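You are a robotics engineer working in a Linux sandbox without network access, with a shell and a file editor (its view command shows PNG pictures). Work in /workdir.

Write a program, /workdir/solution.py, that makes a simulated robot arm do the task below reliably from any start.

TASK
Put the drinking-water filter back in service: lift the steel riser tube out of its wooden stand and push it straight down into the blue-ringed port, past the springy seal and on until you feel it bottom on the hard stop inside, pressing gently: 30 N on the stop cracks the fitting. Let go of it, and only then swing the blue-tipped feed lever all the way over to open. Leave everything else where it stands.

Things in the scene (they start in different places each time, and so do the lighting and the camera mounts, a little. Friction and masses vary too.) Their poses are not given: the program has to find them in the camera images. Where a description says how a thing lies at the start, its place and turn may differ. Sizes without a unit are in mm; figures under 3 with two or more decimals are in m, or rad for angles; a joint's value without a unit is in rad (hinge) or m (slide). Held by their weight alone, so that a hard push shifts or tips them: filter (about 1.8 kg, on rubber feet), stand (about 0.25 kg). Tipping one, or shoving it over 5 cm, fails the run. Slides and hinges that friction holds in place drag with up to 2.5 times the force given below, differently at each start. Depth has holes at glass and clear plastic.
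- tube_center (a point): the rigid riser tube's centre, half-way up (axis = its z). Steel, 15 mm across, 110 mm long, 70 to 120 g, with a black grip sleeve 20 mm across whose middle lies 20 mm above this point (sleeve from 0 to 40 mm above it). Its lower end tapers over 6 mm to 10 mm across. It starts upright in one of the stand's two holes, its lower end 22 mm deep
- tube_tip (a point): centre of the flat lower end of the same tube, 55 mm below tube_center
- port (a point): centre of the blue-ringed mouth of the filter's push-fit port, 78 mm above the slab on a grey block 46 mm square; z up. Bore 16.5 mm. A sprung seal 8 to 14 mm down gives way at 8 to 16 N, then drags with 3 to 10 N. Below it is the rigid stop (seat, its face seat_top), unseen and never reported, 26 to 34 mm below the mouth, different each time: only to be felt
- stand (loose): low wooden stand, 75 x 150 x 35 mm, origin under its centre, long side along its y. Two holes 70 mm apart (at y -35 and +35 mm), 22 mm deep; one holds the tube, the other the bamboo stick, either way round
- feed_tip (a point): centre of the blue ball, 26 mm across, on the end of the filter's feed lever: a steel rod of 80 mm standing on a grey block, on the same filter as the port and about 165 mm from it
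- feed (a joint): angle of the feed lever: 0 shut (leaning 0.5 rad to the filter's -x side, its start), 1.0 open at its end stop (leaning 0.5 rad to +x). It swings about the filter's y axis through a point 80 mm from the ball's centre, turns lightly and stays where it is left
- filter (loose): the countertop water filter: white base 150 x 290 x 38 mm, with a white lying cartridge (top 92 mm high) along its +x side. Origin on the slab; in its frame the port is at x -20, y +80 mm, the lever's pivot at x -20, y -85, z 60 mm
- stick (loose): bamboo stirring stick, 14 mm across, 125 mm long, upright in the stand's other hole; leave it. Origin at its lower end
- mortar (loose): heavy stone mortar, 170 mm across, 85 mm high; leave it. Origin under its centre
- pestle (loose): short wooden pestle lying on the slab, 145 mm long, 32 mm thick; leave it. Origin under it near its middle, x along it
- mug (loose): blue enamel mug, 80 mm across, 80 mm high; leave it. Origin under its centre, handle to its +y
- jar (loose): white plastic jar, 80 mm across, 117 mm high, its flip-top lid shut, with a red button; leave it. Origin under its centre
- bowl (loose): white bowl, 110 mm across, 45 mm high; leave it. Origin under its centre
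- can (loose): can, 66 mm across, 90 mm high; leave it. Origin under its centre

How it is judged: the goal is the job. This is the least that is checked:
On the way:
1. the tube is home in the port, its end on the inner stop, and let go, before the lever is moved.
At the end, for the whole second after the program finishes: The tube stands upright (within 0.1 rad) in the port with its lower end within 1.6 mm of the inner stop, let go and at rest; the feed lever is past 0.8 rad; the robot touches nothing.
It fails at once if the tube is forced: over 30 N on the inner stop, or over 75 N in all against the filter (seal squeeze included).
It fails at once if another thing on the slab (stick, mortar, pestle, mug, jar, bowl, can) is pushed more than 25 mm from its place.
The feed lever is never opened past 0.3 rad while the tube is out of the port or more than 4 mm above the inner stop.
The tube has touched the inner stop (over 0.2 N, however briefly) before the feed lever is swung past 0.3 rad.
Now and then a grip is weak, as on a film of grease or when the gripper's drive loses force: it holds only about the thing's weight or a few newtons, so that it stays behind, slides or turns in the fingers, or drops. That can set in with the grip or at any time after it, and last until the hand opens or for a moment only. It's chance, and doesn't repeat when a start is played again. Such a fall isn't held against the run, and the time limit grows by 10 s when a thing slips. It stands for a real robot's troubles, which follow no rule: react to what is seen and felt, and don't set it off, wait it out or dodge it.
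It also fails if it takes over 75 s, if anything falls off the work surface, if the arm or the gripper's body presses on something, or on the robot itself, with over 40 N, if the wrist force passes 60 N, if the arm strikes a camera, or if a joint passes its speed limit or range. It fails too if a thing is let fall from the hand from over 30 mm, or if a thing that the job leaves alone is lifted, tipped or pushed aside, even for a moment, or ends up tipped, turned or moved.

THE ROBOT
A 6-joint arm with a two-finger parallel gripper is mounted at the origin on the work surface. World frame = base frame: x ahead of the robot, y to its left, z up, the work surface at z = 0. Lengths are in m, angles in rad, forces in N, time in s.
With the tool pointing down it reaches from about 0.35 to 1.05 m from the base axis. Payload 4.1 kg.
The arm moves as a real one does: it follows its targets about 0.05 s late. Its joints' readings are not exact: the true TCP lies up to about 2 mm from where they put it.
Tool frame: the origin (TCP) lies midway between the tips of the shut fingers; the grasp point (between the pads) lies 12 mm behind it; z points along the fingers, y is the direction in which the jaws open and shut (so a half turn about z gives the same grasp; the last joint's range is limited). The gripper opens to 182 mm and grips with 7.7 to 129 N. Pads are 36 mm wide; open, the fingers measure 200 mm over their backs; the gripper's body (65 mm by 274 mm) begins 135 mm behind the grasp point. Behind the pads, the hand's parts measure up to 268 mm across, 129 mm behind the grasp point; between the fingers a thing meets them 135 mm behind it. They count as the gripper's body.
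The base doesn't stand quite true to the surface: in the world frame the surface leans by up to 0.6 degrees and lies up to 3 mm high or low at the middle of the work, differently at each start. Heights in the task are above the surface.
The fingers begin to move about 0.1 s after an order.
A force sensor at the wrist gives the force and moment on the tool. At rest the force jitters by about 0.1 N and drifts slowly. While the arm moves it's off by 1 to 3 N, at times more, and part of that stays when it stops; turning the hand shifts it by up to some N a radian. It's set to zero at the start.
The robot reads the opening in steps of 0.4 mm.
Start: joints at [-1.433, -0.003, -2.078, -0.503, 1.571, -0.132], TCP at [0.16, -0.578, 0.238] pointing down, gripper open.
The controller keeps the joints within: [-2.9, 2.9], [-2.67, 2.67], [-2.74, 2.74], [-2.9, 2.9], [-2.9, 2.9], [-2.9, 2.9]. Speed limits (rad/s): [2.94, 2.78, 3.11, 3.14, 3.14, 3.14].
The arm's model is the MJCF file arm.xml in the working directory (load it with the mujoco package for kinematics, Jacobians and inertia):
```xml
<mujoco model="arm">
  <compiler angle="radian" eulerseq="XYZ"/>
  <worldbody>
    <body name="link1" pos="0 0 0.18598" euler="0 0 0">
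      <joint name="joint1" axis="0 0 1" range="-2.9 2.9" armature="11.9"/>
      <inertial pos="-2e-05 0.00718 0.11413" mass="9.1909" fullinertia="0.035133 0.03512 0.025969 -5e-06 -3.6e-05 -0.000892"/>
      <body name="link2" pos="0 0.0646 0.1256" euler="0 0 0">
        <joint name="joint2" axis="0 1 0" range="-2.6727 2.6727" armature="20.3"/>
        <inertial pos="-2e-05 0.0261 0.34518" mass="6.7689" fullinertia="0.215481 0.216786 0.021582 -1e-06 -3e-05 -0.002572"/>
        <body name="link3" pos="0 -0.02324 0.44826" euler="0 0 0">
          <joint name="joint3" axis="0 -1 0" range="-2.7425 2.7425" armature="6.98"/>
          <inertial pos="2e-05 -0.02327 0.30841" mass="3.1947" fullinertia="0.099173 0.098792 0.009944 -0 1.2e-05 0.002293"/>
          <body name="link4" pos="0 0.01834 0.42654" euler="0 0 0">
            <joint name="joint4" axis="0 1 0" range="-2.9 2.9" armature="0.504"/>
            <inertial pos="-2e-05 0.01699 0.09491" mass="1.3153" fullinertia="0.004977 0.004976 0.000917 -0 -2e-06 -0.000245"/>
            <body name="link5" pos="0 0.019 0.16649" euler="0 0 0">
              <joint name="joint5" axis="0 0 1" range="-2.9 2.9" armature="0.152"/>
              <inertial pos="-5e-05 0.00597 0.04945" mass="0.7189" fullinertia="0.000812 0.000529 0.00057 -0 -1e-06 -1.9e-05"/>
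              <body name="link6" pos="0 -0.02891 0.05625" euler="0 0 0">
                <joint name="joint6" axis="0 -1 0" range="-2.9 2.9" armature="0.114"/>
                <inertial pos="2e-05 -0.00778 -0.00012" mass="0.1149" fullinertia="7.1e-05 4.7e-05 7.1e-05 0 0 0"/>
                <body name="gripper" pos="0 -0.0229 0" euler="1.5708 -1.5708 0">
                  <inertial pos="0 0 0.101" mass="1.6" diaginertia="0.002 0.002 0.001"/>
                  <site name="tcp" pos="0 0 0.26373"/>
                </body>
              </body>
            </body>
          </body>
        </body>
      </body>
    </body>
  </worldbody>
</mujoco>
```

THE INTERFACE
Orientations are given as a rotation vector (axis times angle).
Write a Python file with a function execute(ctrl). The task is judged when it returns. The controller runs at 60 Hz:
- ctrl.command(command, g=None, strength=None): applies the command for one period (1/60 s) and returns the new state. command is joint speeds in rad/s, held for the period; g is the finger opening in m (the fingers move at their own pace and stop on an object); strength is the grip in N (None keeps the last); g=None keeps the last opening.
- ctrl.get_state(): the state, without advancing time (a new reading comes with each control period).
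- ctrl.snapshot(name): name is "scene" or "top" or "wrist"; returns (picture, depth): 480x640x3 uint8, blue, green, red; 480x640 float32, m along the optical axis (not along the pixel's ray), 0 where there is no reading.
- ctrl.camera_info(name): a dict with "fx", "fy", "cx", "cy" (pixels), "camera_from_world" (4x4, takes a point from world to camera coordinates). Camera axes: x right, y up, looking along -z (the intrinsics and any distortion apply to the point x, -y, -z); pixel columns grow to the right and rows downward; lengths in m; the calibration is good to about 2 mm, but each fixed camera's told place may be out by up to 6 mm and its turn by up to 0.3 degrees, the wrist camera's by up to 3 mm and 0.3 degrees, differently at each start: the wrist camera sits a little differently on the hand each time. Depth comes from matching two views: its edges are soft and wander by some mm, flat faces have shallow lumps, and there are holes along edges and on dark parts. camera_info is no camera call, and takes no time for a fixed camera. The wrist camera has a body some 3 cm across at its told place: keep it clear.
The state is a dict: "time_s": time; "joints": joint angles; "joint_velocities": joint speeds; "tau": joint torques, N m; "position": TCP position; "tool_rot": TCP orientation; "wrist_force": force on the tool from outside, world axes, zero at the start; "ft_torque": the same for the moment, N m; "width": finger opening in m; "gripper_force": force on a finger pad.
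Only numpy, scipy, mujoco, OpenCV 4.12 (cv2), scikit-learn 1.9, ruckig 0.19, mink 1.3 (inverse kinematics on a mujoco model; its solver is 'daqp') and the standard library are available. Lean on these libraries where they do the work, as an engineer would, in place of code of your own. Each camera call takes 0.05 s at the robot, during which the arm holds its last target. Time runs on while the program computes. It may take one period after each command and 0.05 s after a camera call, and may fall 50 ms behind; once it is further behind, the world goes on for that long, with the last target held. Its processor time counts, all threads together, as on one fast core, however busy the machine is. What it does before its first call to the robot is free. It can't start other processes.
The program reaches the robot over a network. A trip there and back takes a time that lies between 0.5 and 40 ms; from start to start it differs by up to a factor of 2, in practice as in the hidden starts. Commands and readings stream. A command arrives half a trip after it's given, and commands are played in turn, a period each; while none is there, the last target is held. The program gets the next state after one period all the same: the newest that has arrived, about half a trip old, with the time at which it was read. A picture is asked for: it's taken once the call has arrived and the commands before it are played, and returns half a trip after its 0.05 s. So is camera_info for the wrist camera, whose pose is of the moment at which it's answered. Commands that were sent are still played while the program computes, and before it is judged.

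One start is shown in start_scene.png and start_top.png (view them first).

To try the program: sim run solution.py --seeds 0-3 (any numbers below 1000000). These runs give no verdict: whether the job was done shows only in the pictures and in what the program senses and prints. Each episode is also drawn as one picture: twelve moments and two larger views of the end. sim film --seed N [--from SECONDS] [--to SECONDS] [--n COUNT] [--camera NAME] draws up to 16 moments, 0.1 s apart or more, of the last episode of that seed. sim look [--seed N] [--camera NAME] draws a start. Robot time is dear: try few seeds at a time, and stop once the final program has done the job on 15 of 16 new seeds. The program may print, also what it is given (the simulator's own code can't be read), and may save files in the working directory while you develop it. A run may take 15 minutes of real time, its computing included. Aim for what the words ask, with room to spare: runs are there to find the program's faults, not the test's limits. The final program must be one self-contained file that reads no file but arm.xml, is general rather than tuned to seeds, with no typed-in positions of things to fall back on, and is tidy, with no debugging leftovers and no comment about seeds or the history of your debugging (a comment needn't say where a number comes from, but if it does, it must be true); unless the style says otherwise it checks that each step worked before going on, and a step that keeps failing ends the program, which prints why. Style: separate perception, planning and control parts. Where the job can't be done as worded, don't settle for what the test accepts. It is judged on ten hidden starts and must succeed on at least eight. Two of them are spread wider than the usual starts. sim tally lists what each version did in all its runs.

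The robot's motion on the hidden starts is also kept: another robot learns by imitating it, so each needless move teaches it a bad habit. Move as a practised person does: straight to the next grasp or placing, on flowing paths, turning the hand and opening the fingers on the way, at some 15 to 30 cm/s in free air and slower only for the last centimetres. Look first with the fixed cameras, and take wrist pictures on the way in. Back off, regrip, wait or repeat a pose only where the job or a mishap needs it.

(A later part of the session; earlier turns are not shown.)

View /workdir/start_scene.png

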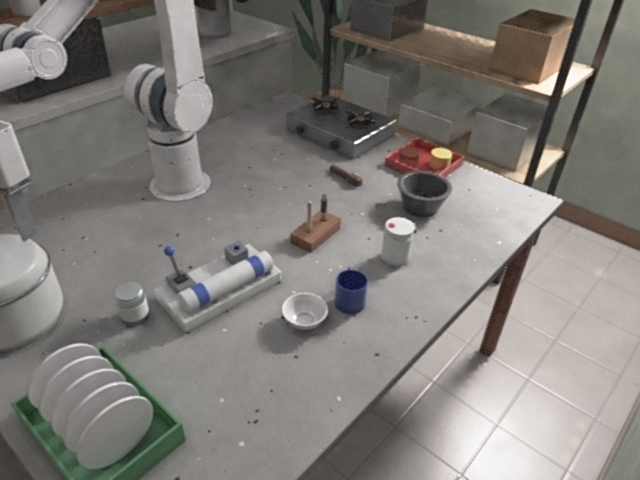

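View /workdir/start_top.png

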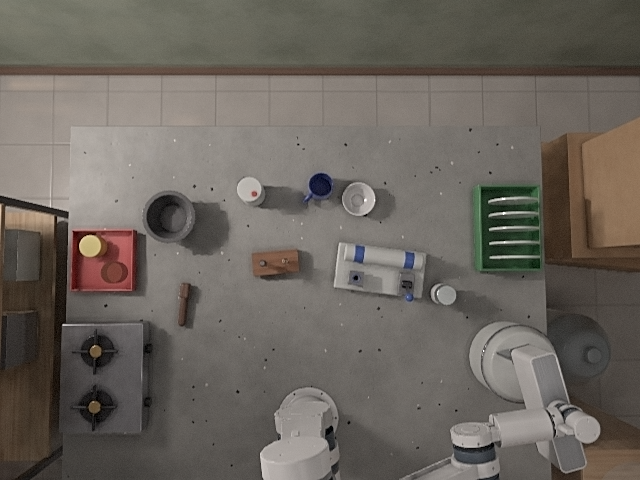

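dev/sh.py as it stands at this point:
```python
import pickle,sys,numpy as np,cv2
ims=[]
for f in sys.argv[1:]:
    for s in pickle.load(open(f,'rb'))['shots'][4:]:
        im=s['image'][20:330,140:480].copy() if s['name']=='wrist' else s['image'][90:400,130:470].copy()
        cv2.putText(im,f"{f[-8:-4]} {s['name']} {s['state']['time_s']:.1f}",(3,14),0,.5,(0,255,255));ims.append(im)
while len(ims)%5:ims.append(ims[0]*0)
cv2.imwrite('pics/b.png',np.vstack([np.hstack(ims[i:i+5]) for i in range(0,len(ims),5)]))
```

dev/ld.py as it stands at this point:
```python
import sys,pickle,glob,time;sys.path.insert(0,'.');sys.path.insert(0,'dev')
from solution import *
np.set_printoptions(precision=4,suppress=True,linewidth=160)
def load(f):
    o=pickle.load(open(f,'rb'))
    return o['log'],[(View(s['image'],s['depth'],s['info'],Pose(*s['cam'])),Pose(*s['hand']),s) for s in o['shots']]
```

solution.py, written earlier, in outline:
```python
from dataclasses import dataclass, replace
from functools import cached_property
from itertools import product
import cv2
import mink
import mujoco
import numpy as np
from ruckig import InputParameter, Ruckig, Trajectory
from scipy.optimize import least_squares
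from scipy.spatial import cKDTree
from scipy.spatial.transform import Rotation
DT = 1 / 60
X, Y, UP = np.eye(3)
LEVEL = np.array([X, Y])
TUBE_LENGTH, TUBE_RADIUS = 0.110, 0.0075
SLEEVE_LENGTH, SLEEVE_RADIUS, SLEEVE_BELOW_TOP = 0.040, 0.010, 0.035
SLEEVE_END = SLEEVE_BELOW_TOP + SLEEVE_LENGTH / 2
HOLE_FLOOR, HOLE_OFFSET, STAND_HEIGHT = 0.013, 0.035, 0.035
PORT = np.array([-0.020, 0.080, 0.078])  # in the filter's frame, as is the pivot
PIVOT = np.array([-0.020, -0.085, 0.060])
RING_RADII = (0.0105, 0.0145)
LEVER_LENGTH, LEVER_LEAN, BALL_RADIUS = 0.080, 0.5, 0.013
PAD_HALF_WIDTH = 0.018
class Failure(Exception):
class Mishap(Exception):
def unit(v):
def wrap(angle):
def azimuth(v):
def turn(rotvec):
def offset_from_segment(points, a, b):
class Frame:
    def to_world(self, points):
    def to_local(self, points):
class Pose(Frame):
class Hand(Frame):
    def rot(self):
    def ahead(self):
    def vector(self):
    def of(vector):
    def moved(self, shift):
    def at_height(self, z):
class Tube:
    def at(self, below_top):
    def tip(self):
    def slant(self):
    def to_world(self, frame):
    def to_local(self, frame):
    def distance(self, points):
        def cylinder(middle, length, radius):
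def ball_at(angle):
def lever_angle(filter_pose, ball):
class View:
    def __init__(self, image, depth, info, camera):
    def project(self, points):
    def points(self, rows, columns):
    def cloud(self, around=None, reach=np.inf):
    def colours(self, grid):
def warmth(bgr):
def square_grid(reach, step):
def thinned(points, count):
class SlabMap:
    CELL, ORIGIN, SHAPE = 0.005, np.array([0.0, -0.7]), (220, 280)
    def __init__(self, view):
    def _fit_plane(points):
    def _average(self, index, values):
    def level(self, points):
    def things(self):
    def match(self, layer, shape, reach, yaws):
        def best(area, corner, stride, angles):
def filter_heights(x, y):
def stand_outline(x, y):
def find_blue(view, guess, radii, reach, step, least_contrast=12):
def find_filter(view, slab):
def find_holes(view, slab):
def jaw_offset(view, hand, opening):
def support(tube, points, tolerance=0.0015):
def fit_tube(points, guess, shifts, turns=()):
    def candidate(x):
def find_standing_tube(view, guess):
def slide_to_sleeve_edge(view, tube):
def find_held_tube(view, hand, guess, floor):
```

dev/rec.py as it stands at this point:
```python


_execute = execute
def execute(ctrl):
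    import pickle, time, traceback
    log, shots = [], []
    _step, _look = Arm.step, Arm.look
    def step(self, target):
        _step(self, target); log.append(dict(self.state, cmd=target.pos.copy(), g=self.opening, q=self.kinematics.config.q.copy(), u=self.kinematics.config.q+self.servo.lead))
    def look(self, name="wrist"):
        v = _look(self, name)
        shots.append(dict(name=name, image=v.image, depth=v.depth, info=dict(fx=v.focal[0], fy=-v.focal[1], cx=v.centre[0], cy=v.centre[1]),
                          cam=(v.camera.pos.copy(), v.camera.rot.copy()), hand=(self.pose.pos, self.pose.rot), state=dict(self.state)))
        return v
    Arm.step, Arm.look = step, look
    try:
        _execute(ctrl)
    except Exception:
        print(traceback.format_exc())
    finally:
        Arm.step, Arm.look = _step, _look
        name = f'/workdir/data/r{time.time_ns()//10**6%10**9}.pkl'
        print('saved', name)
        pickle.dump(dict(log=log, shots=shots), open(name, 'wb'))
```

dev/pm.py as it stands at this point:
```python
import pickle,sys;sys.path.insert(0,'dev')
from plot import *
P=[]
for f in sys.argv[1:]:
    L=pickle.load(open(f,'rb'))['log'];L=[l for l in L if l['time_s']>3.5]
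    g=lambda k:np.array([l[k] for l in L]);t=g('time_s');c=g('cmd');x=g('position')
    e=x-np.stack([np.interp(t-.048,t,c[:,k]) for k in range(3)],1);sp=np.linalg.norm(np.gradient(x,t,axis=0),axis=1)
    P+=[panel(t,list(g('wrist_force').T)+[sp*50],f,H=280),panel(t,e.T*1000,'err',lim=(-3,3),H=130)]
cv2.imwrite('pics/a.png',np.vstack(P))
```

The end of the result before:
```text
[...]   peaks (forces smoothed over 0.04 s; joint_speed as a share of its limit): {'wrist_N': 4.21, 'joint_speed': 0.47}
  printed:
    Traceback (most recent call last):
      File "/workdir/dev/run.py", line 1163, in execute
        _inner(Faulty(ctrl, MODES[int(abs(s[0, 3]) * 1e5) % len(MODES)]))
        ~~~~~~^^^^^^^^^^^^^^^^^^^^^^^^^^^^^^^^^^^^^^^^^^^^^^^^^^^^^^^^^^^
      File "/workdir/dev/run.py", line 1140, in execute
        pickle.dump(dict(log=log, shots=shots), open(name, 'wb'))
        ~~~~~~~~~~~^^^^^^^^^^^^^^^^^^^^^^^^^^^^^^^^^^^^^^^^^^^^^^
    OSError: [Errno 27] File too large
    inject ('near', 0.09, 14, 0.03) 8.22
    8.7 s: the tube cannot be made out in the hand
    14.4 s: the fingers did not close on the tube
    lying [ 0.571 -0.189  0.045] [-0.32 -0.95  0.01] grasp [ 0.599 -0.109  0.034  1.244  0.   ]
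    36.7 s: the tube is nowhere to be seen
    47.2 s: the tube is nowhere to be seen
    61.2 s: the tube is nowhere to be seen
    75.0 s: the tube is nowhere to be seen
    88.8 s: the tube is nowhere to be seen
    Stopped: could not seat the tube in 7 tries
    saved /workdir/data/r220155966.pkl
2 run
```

```bash
cd /workdir; ls -la data | tail -4; ls -t pics | head -4; sim film --seed 11 --from 8 --to 30 --n 16 --camera wrist; sim film --seed 9 --from 7.5 --to 46 --n 16 --camera wrist; python dev/sh.py data/r220053314.pkl
```

View /workdir/pics/b.png

```text
-rw-r--r-- 1 agent agent 22377185 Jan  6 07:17 r219822029.pkl
-rw-r--r-- 1 agent agent 67108864 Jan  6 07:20 r220034269.pkl
-rw-r--r-- 1 agent agent 17598045 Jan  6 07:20 r220053314.pkl
-rw-r--r-- 1 agent agent 67108864 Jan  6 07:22 r220155966.pkl
film_24_11.png
film_24_10.png
film_22_9.png
a.png
picture: /workdir/pics/part_1_11.png
picture: /workdir/pics/part_2_9.png
```

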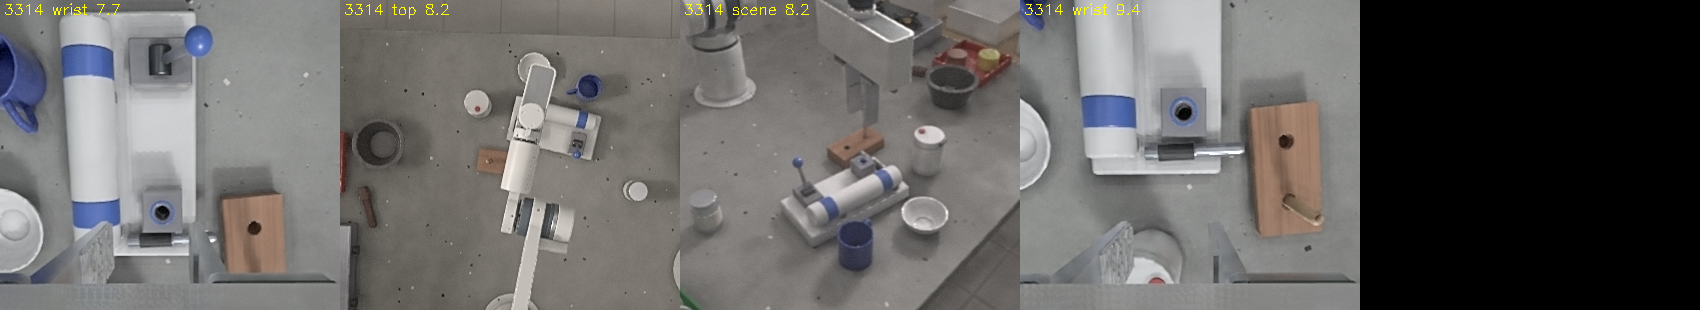

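View /workdir/pics/part_1_11.png

View /workdir/pics/part_2_9.png

View /workdir/pics/film_24_11.png

View /workdir/pics/film_22_9.png

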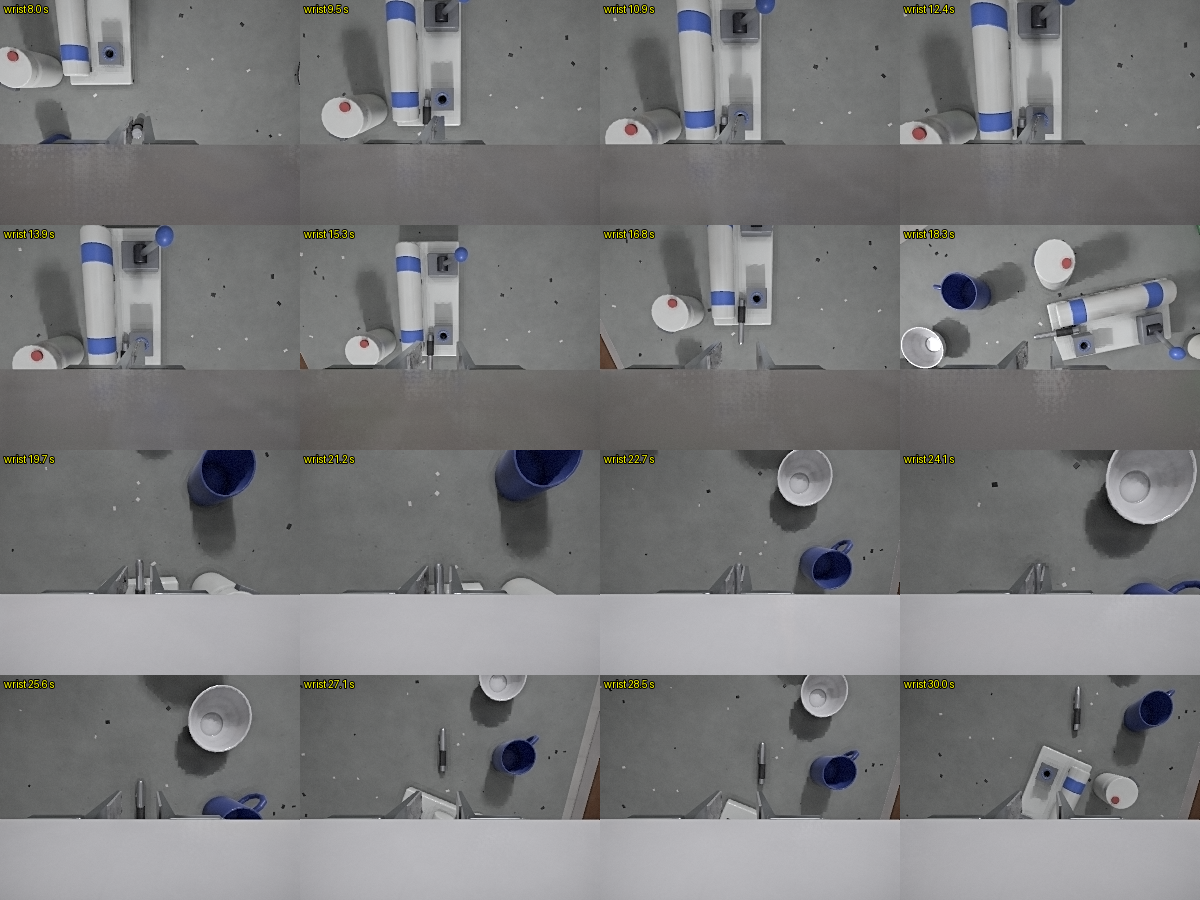

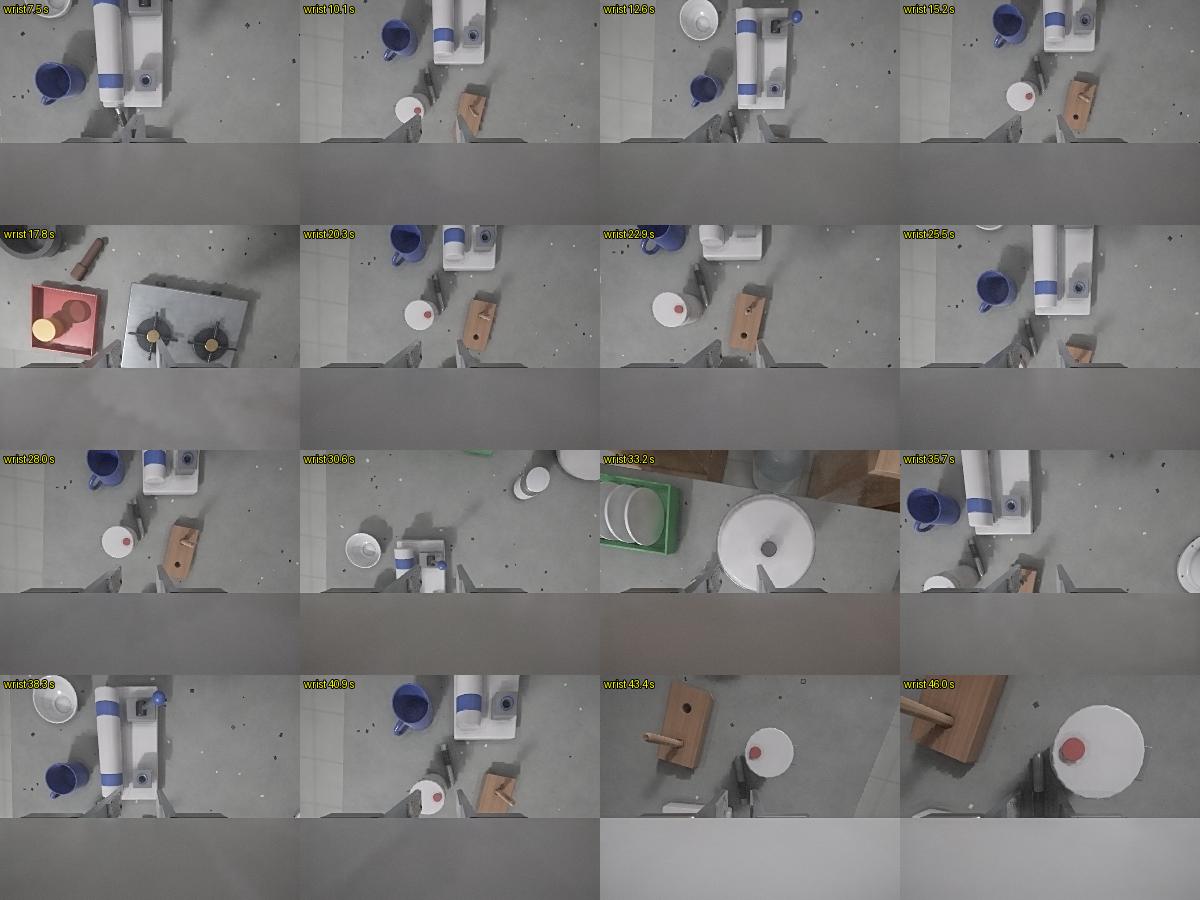

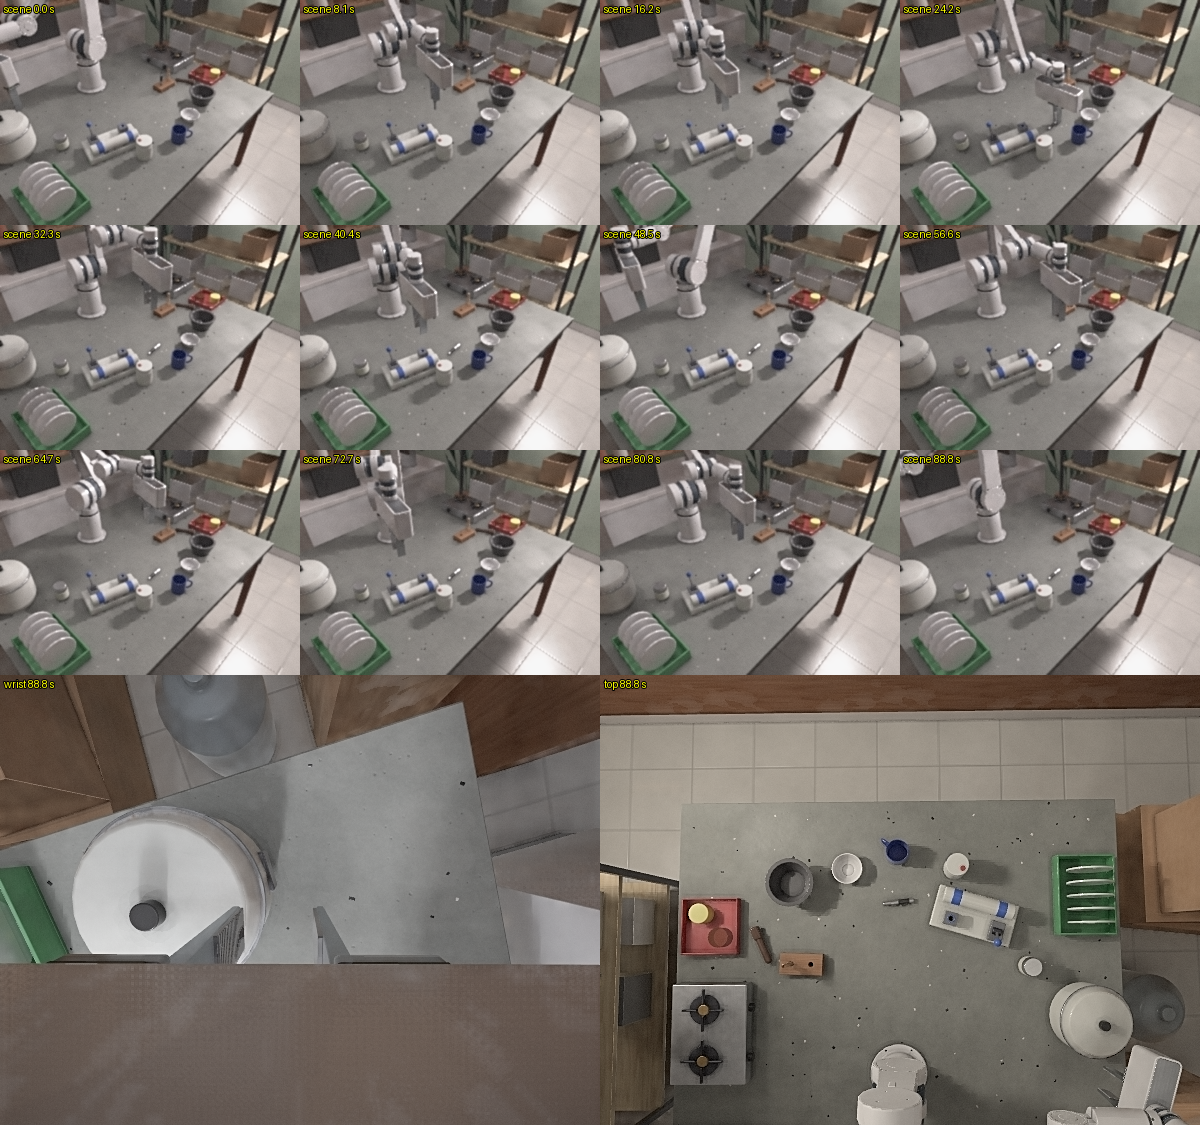

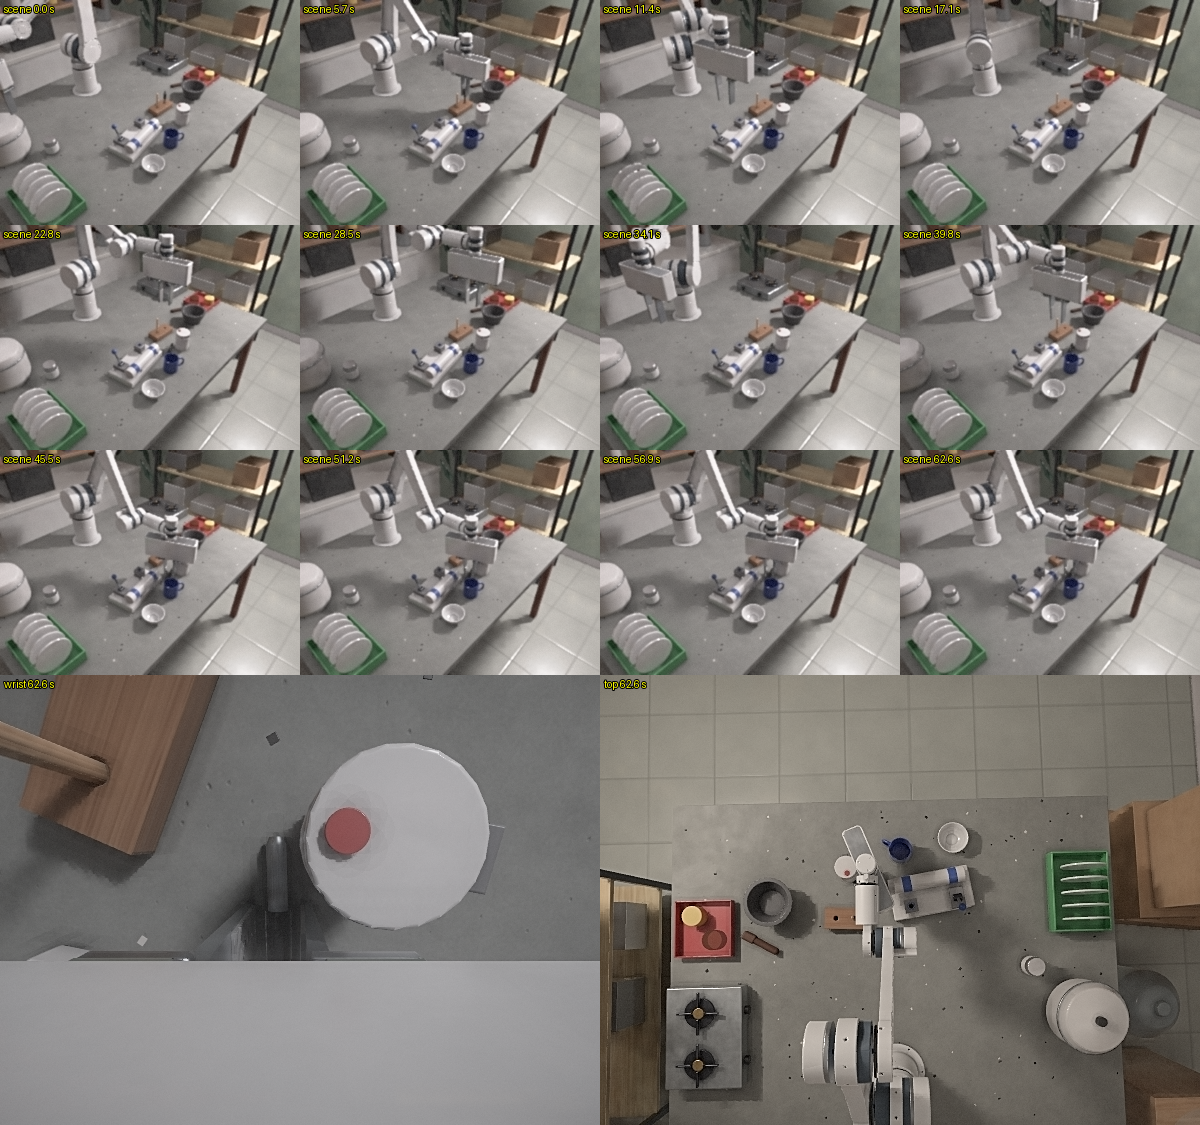

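```bash
cd /workdir; cat > dev/salv.py <<'E'
import pickle,sys,os
for f in ('data/r220034269.pkl','data/r220155966.pkl'):
    u=pickle._Unpickler(open(f,'rb'))
    try:u.load()
    except Exception as e:pass
    shots=[v for v in u.memo.values() if isinstance(v,dict) and 'image' in v and 'state' in v]
    log=[v for v in u.memo.values() if isinstance(v,dict) and 'cmd' in v]
    pickle.dump(dict(log=log,shots=shots),open(f,'wb'));print(len(shots))
E
python dev/salv.py
python - <<'E'
s=open('dev/rec.py').read()
s=s.replace("shots=shots)","shots=shots[:22])");open('dev/rec.py','w').write(s)
E
cat > dev/v13.py <<'E'
import sys;sys.path.insert(0,'dev')
from ld import *
import solution as so
f0=so.fit_tube
def dbg(p,g,*a):
    r=f0(p,g,*a);print('     guess',g.at(.035),g.axis,'->',r)
    if r: d=r.distance(p);print('       ',np.sum((d>.004)&(d<.01)),np.sum(abs(d)<.002),np.ptp(p[abs(d)<.002]@r.axis))
    return r
so.fit_tube=dbg;ims=[]
for f in sys.argv[1:]:
    L,S=load(f);slab=SlabMap(S[0][0]);spots=[];print(f)
    for v,h,s in S[3:]:
        if s['name']!='wrist':
            sp=find_new_dark_spots(S[0 if s['name']=='top' else 1][0],v,slab);spots+=sp;print(s['name'],round(s['state']['time_s'],1),sp)
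        elif spots and s['state']['width']>.03 and h.pos[2]>.185:
            p=min((p for _,p in spots[::-1]),key=lambda p:round(np.linalg.norm((p-h.pos-.05*h.rot[:,0])[:2]),3))
            print('  lying',round(s['state']['time_s'],1),p);r=find_lying_tube(v,p);print('   =>',r)
            u=v.project(p).astype(int);im=v.image.copy();cv2.circle(im,tuple(u.tolist()),2,(0,255,0));d=v.depth;z=cv2.applyColorMap(np.clip((d-.33)/.13*255,0,255).astype(np.uint8),cv2.COLORMAP_TURBO);z[d==0]=0
            ims.append(np.vstack([cv2.resize(cv2.getRectSubPix(a,(150,150),tuple(map(float,u))),None,fx=2,fy=2) for a in (im,z)]))
cv2.imwrite('pics/a.png',np.hstack(ims))
E
python dev/v13.py data/r220034269.pkl data/r220155966.pkl
```

View /workdir/pics/a.png

```text
30
29
data/r220034269.pkl
top 8.0 [(np.float32(0.47589916), array([ 0.6352,  0.0887, -0.0067])), (np.float32(0.6927369), array([ 0.3043, -0.5885,  0.0322])), (np.float32(0.38768458), array([0.0742, 0.6353, 0.0849]))]
scene 8.0 [(np.float32(0.48294663), array([ 0.6455,  0.0831, -0.0007]))]
  lying 9.1 [ 0.6352  0.0887 -0.0067]
     guess [ 0.6657  0.0888 -0.0058] [-0.9875 -0.1577  0.    ] -> None
     guess [ 0.6657  0.0888 -0.0058] [ 0.9875  0.1577 -0.    ] -> None
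   => None
top 11.6 [(np.float32(0.48678407), array([ 0.697 ,  0.0801, -0.0041]))]
scene 11.7 [(np.float32(0.5282603), array([0.6767, 0.0947, 0.0036]))]
  lying 14.0 [ 0.697   0.0801 -0.0041]
     guess [0.6911 0.0688 0.0068] [0.8253 0.5646 0.    ] -> Tube(top=array([ 0.7131,  0.1071, -0.0049]), axis=array([ 0.5029,  0.8023, -0.3216]))
        321 246 0.03375594047014652
     guess [0.6911 0.0688 0.0068] [-0.8253 -0.5646 -0.    ] -> Tube(top=array([0.6779, 0.051 , 0.0176]), axis=array([-0.5029, -0.8023,  0.3216]))
        222 246 0.03375594052660197
   => None
top 17.7 [(np.float32(0.45062736), array([ 0.6984,  0.0733, -0.0026]))]
scene 17.7 [(np.float32(0.6047877), array([0.6546, 0.1406, 0.0014])), (np.float32(0.575323), array([0.6819, 0.0864, 0.005 ]))]
  lying 21.1 [0.6546 0.1406 0.0014]
     guess [ 0.6732  0.121  -0.0038] [-0.8011  0.5985  0.    ] -> None
     guess [ 0.6732  0.121  -0.0038] [ 0.8011 -0.5985 -0.    ] -> None
   => None
  lying 24.2 [ 0.6455  0.0831 -0.0007]
   => None
top 24.6 [(np.float32(0.4936835), array([ 0.6949,  0.0835, -0.0046]))]
scene 24.7 [(np.float32(0.5096244), array([0.656 , 0.1394, 0.0013])), (np.float32(0.5241306), array([0.6813, 0.0854, 0.0047]))]
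  lying 26.3 [ 0.6949  0.0835 -0.0046]
     guess [0.6914 0.068  0.0073] [0.6967 0.7174 0.    ] -> None
     guess [0.6914 0.068  0.0073] [-0.6967 -0.7174 -0.    ] -> None
   => None
  lying 27.3 [0.656  0.1394 0.0013]
     guess [ 0.6744  0.1196 -0.0047] [-0.8011  0.5985  0.    ] -> None
     guess [ 0.6744  0.1196 -0.0047] [ 0.8011 -0.5985 -0.    ] -> None
   => None
top 29.8 [(np.float32(0.48114657), array([ 0.6952,  0.0838, -0.0042]))]
scene 29.8 [(np.float32(0.55571336), array([0.6554, 0.1406, 0.001 ])), (np.float32(0.528079), array([0.6813, 0.0864, 0.0044]))]
top 32.7 [(np.float32(0.47090638), array([ 0.6984,  0.0733, -0.0028]))]
scene 32.8 [(np.float32(0.6070926), array([0.6548, 0.1406, 0.0007])), (np.float32(0.5700312), array([0.6819, 0.0862, 0.0053]))]
  lying 38.6 [ 0.6455  0.0831 -0.0007]
   => None
top 39.1 [(np.float32(0.4863612), array([ 0.6947,  0.0836, -0.0047]))]
scene 39.1 [(np.float32(0.5026787), array([0.656 , 0.1395, 0.0013])), (np.float32(0.52913815), array([0.6818, 0.0849, 0.005 ]))]
  lying 40.7 [ 0.6947  0.0836 -0.0047]
     guess [0.6913 0.0675 0.0073] [-0.4161  0.9093  0.    ] -> Tube(top=array([0.6747, 0.0991, 0.0099]), axis=array([-0.405 ,  0.9143, -0.0049]))
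        60 869 0.07431986106980443
     guess [0.6913 0.0675 0.0073] [ 0.4161 -0.9093 -0.    ] -> Tube(top=array([0.7031, 0.0335, 0.0104]), axis=array([ 0.3851, -0.9228,  0.0095]))
        12 1202 0.11298935483519693
   => Tube(top=array([0.7031, 0.0335, 0.0104]), axis=array([ 0.3851, -0.9228,  0.0095]))
top 46.0 [(np.float32(0.6445272), array([ 0.5937, -0.0587,  0.0586]))]
scene 46.0 [(np.float32(0.52735347), array([0.6623, 0.1378, 0.0028])), (np.float32(0.689327), array([ 0.5932, -0.0443,  0.07  ])), (np.float32(0.7020976), array([ 0.5937, -0.0687,  0.0775])), (np.float32(0.5885923), array([0.6807, 0.0813, 0.0043]))]
data/r220155966.pkl
top 15.9 [(np.float32(0.31596726), array([ 0.5792, -0.155 ,  0.0353]))]
scene 15.9 []
  lying 16.9 [ 0.5792 -0.155   0.0353]
     guess [ 0.5829 -0.1581  0.0435] [0.3624 0.932  0.    ] -> Tube(top=array([ 0.5946, -0.1225,  0.0438]), axis=array([ 0.3401,  0.9403, -0.0128]))
        132 925 0.10269574660149736
     guess [ 0.5829 -0.1581  0.0435] [-0.3624 -0.932  -0.    ] -> Tube(top=array([ 0.5713, -0.1893,  0.0445]), axis=array([-0.321 , -0.947 ,  0.0074]))
        73 1169 0.10784853561051652
   => Tube(top=array([ 0.5713, -0.1893,  0.0445]), axis=array([-0.321 , -0.947 ,  0.0074]))
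top 24.8 [(np.float32(0.50499666), array([ 0.6058, -0.041 , -0.0115]))]
scene 24.9 [(np.float32(0.6273549), array([ 0.5513,  0.0005, -0.0045])), (np.float32(0.54839104), array([ 0.6083, -0.021 , -0.0022])), (np.float32(0.6849627), array([ 0.5251, -0.1642,  0.062 ]))]
  lying 27.1 [ 0.6058 -0.041  -0.0115]
     guess [ 0.5994 -0.0266  0.0013] [ 0.9275 -0.3739  0.    ] -> None
     guess [ 0.5994 -0.0266  0.0013] [-0.9275  0.3739 -0.    ] -> None
   => None
  lying 28.1 [ 0.5513  0.0005 -0.0045]
     guess [ 0.5892  0.0043 -0.0097] [-0.9875 -0.1577  0.    ] -> None
     guess [ 0.5892  0.0043 -0.0097] [ 0.9875  0.1577 -0.    ] -> None
   => None
  lying 29.4 [ 0.5251 -0.1642  0.062 ]
     guess [ 0.5376 -0.1888  0.0442] [-0.7821 -0.605   0.1494] -> None
     guess [ 0.5376 -0.1888  0.0442] [ 0.7821  0.605  -0.1494] -> None
   => None
top 31.7 [(np.float32(0.46770513), array([ 0.5928, -0.024 , -0.0108])), (np.float32(0.6149954), array([ 0.5786, -0.7564,  0.0417])), (np.float32(0.54439425), array([ 0.4835, -0.7581,  0.0251]))]
scene 31.8 [(np.float32(0.6617003), array([ 0.5832, -0.0181, -0.0012])), (np.float32(0.56891674), array([ 0.5994, -0.041 , -0.0028]))]
  lying 33.4 [ 0.5832 -0.0181 -0.0012]
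     guess [ 0.5988 -0.026   0.0024] [-0.9422  0.335   0.    ] -> Tube(top=array([ 0.5749, -0.0025,  0.0007]), axis=array([-0.7582,  0.6379, -0.1348]))
        239 249 0.043587724486160384
     guess [ 0.5988 -0.026   0.0024] [ 0.9422 -0.335  -0.    ] -> Tube(top=array([ 0.628 , -0.0472,  0.0101]), axis=array([ 0.7582, -0.6379,  0.1348]))
        239 249 0.04358772432241709
   => None
top 36.7 [(np.float32(0.4754471), array([ 0.5929, -0.0273, -0.0111])), (np.float32(0.6593092), array([ 0.5195,  0.7607, -0.0059]))]
scene 36.7 [(np.float32(0.6641562), array([ 0.5831, -0.0181, -0.0012])), (np.float32(0.57986075), array([ 0.5994, -0.0413, -0.0028]))]
  lying 40.4 [ 0.5792 -0.155   0.0353]
     guess [ 0.5561 -0.1763  0.0423] [ 0.5544 -0.8323  0.    ] -> None
     guess [ 0.5561 -0.1763  0.0423] [-0.5544  0.8323 -0.    ] -> None
   => None
top 40.9 [(np.float32(0.45176712), array([ 0.5928, -0.0306, -0.0111])), (np.float32(0.60617936), array([ 0.4866, -0.7587,  0.0269]))]
scene 40.9 [(np.float32(0.65376073), array([ 0.5831, -0.0181, -0.0012])), (np.float32(0.5729389), array([ 0.5994, -0.0479, -0.0031]))]
  lying 42.1 [ 0.5928 -0.0306 -0.0111]
     guess [ 0.5992 -0.0265  0.0023] [-0.8481 -0.5298  0.    ] -> Tube(top=array([ 0.5701, -0.06  ,  0.0088]), axis=array([-0.6311, -0.7726,  0.0697]))
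        243 232 0.04264283582304179
     guess [ 0.5992 -0.0265  0.0023] [ 0.8481  0.5298 -0.    ] -> Tube(top=array([ 0.6142, -0.0059,  0.0039]), axis=array([ 0.6311,  0.7726, -0.0697]))
        240 232 0.04264283585364653
   => None
top 44.4 [(np.float32(0.45823628), array([ 0.5932, -0.0307, -0.0114]))]
scene 44.4 [(np.float32(0.59187937), array([ 0.5972, -0.0316, -0.0025]))]
```

```text
read_image /workdir/pics/a.png failed: ret.returncode=1, ret.stderr=b'convert: the picture is 4500x600 pixels; each side may be at most 4096\n'
```

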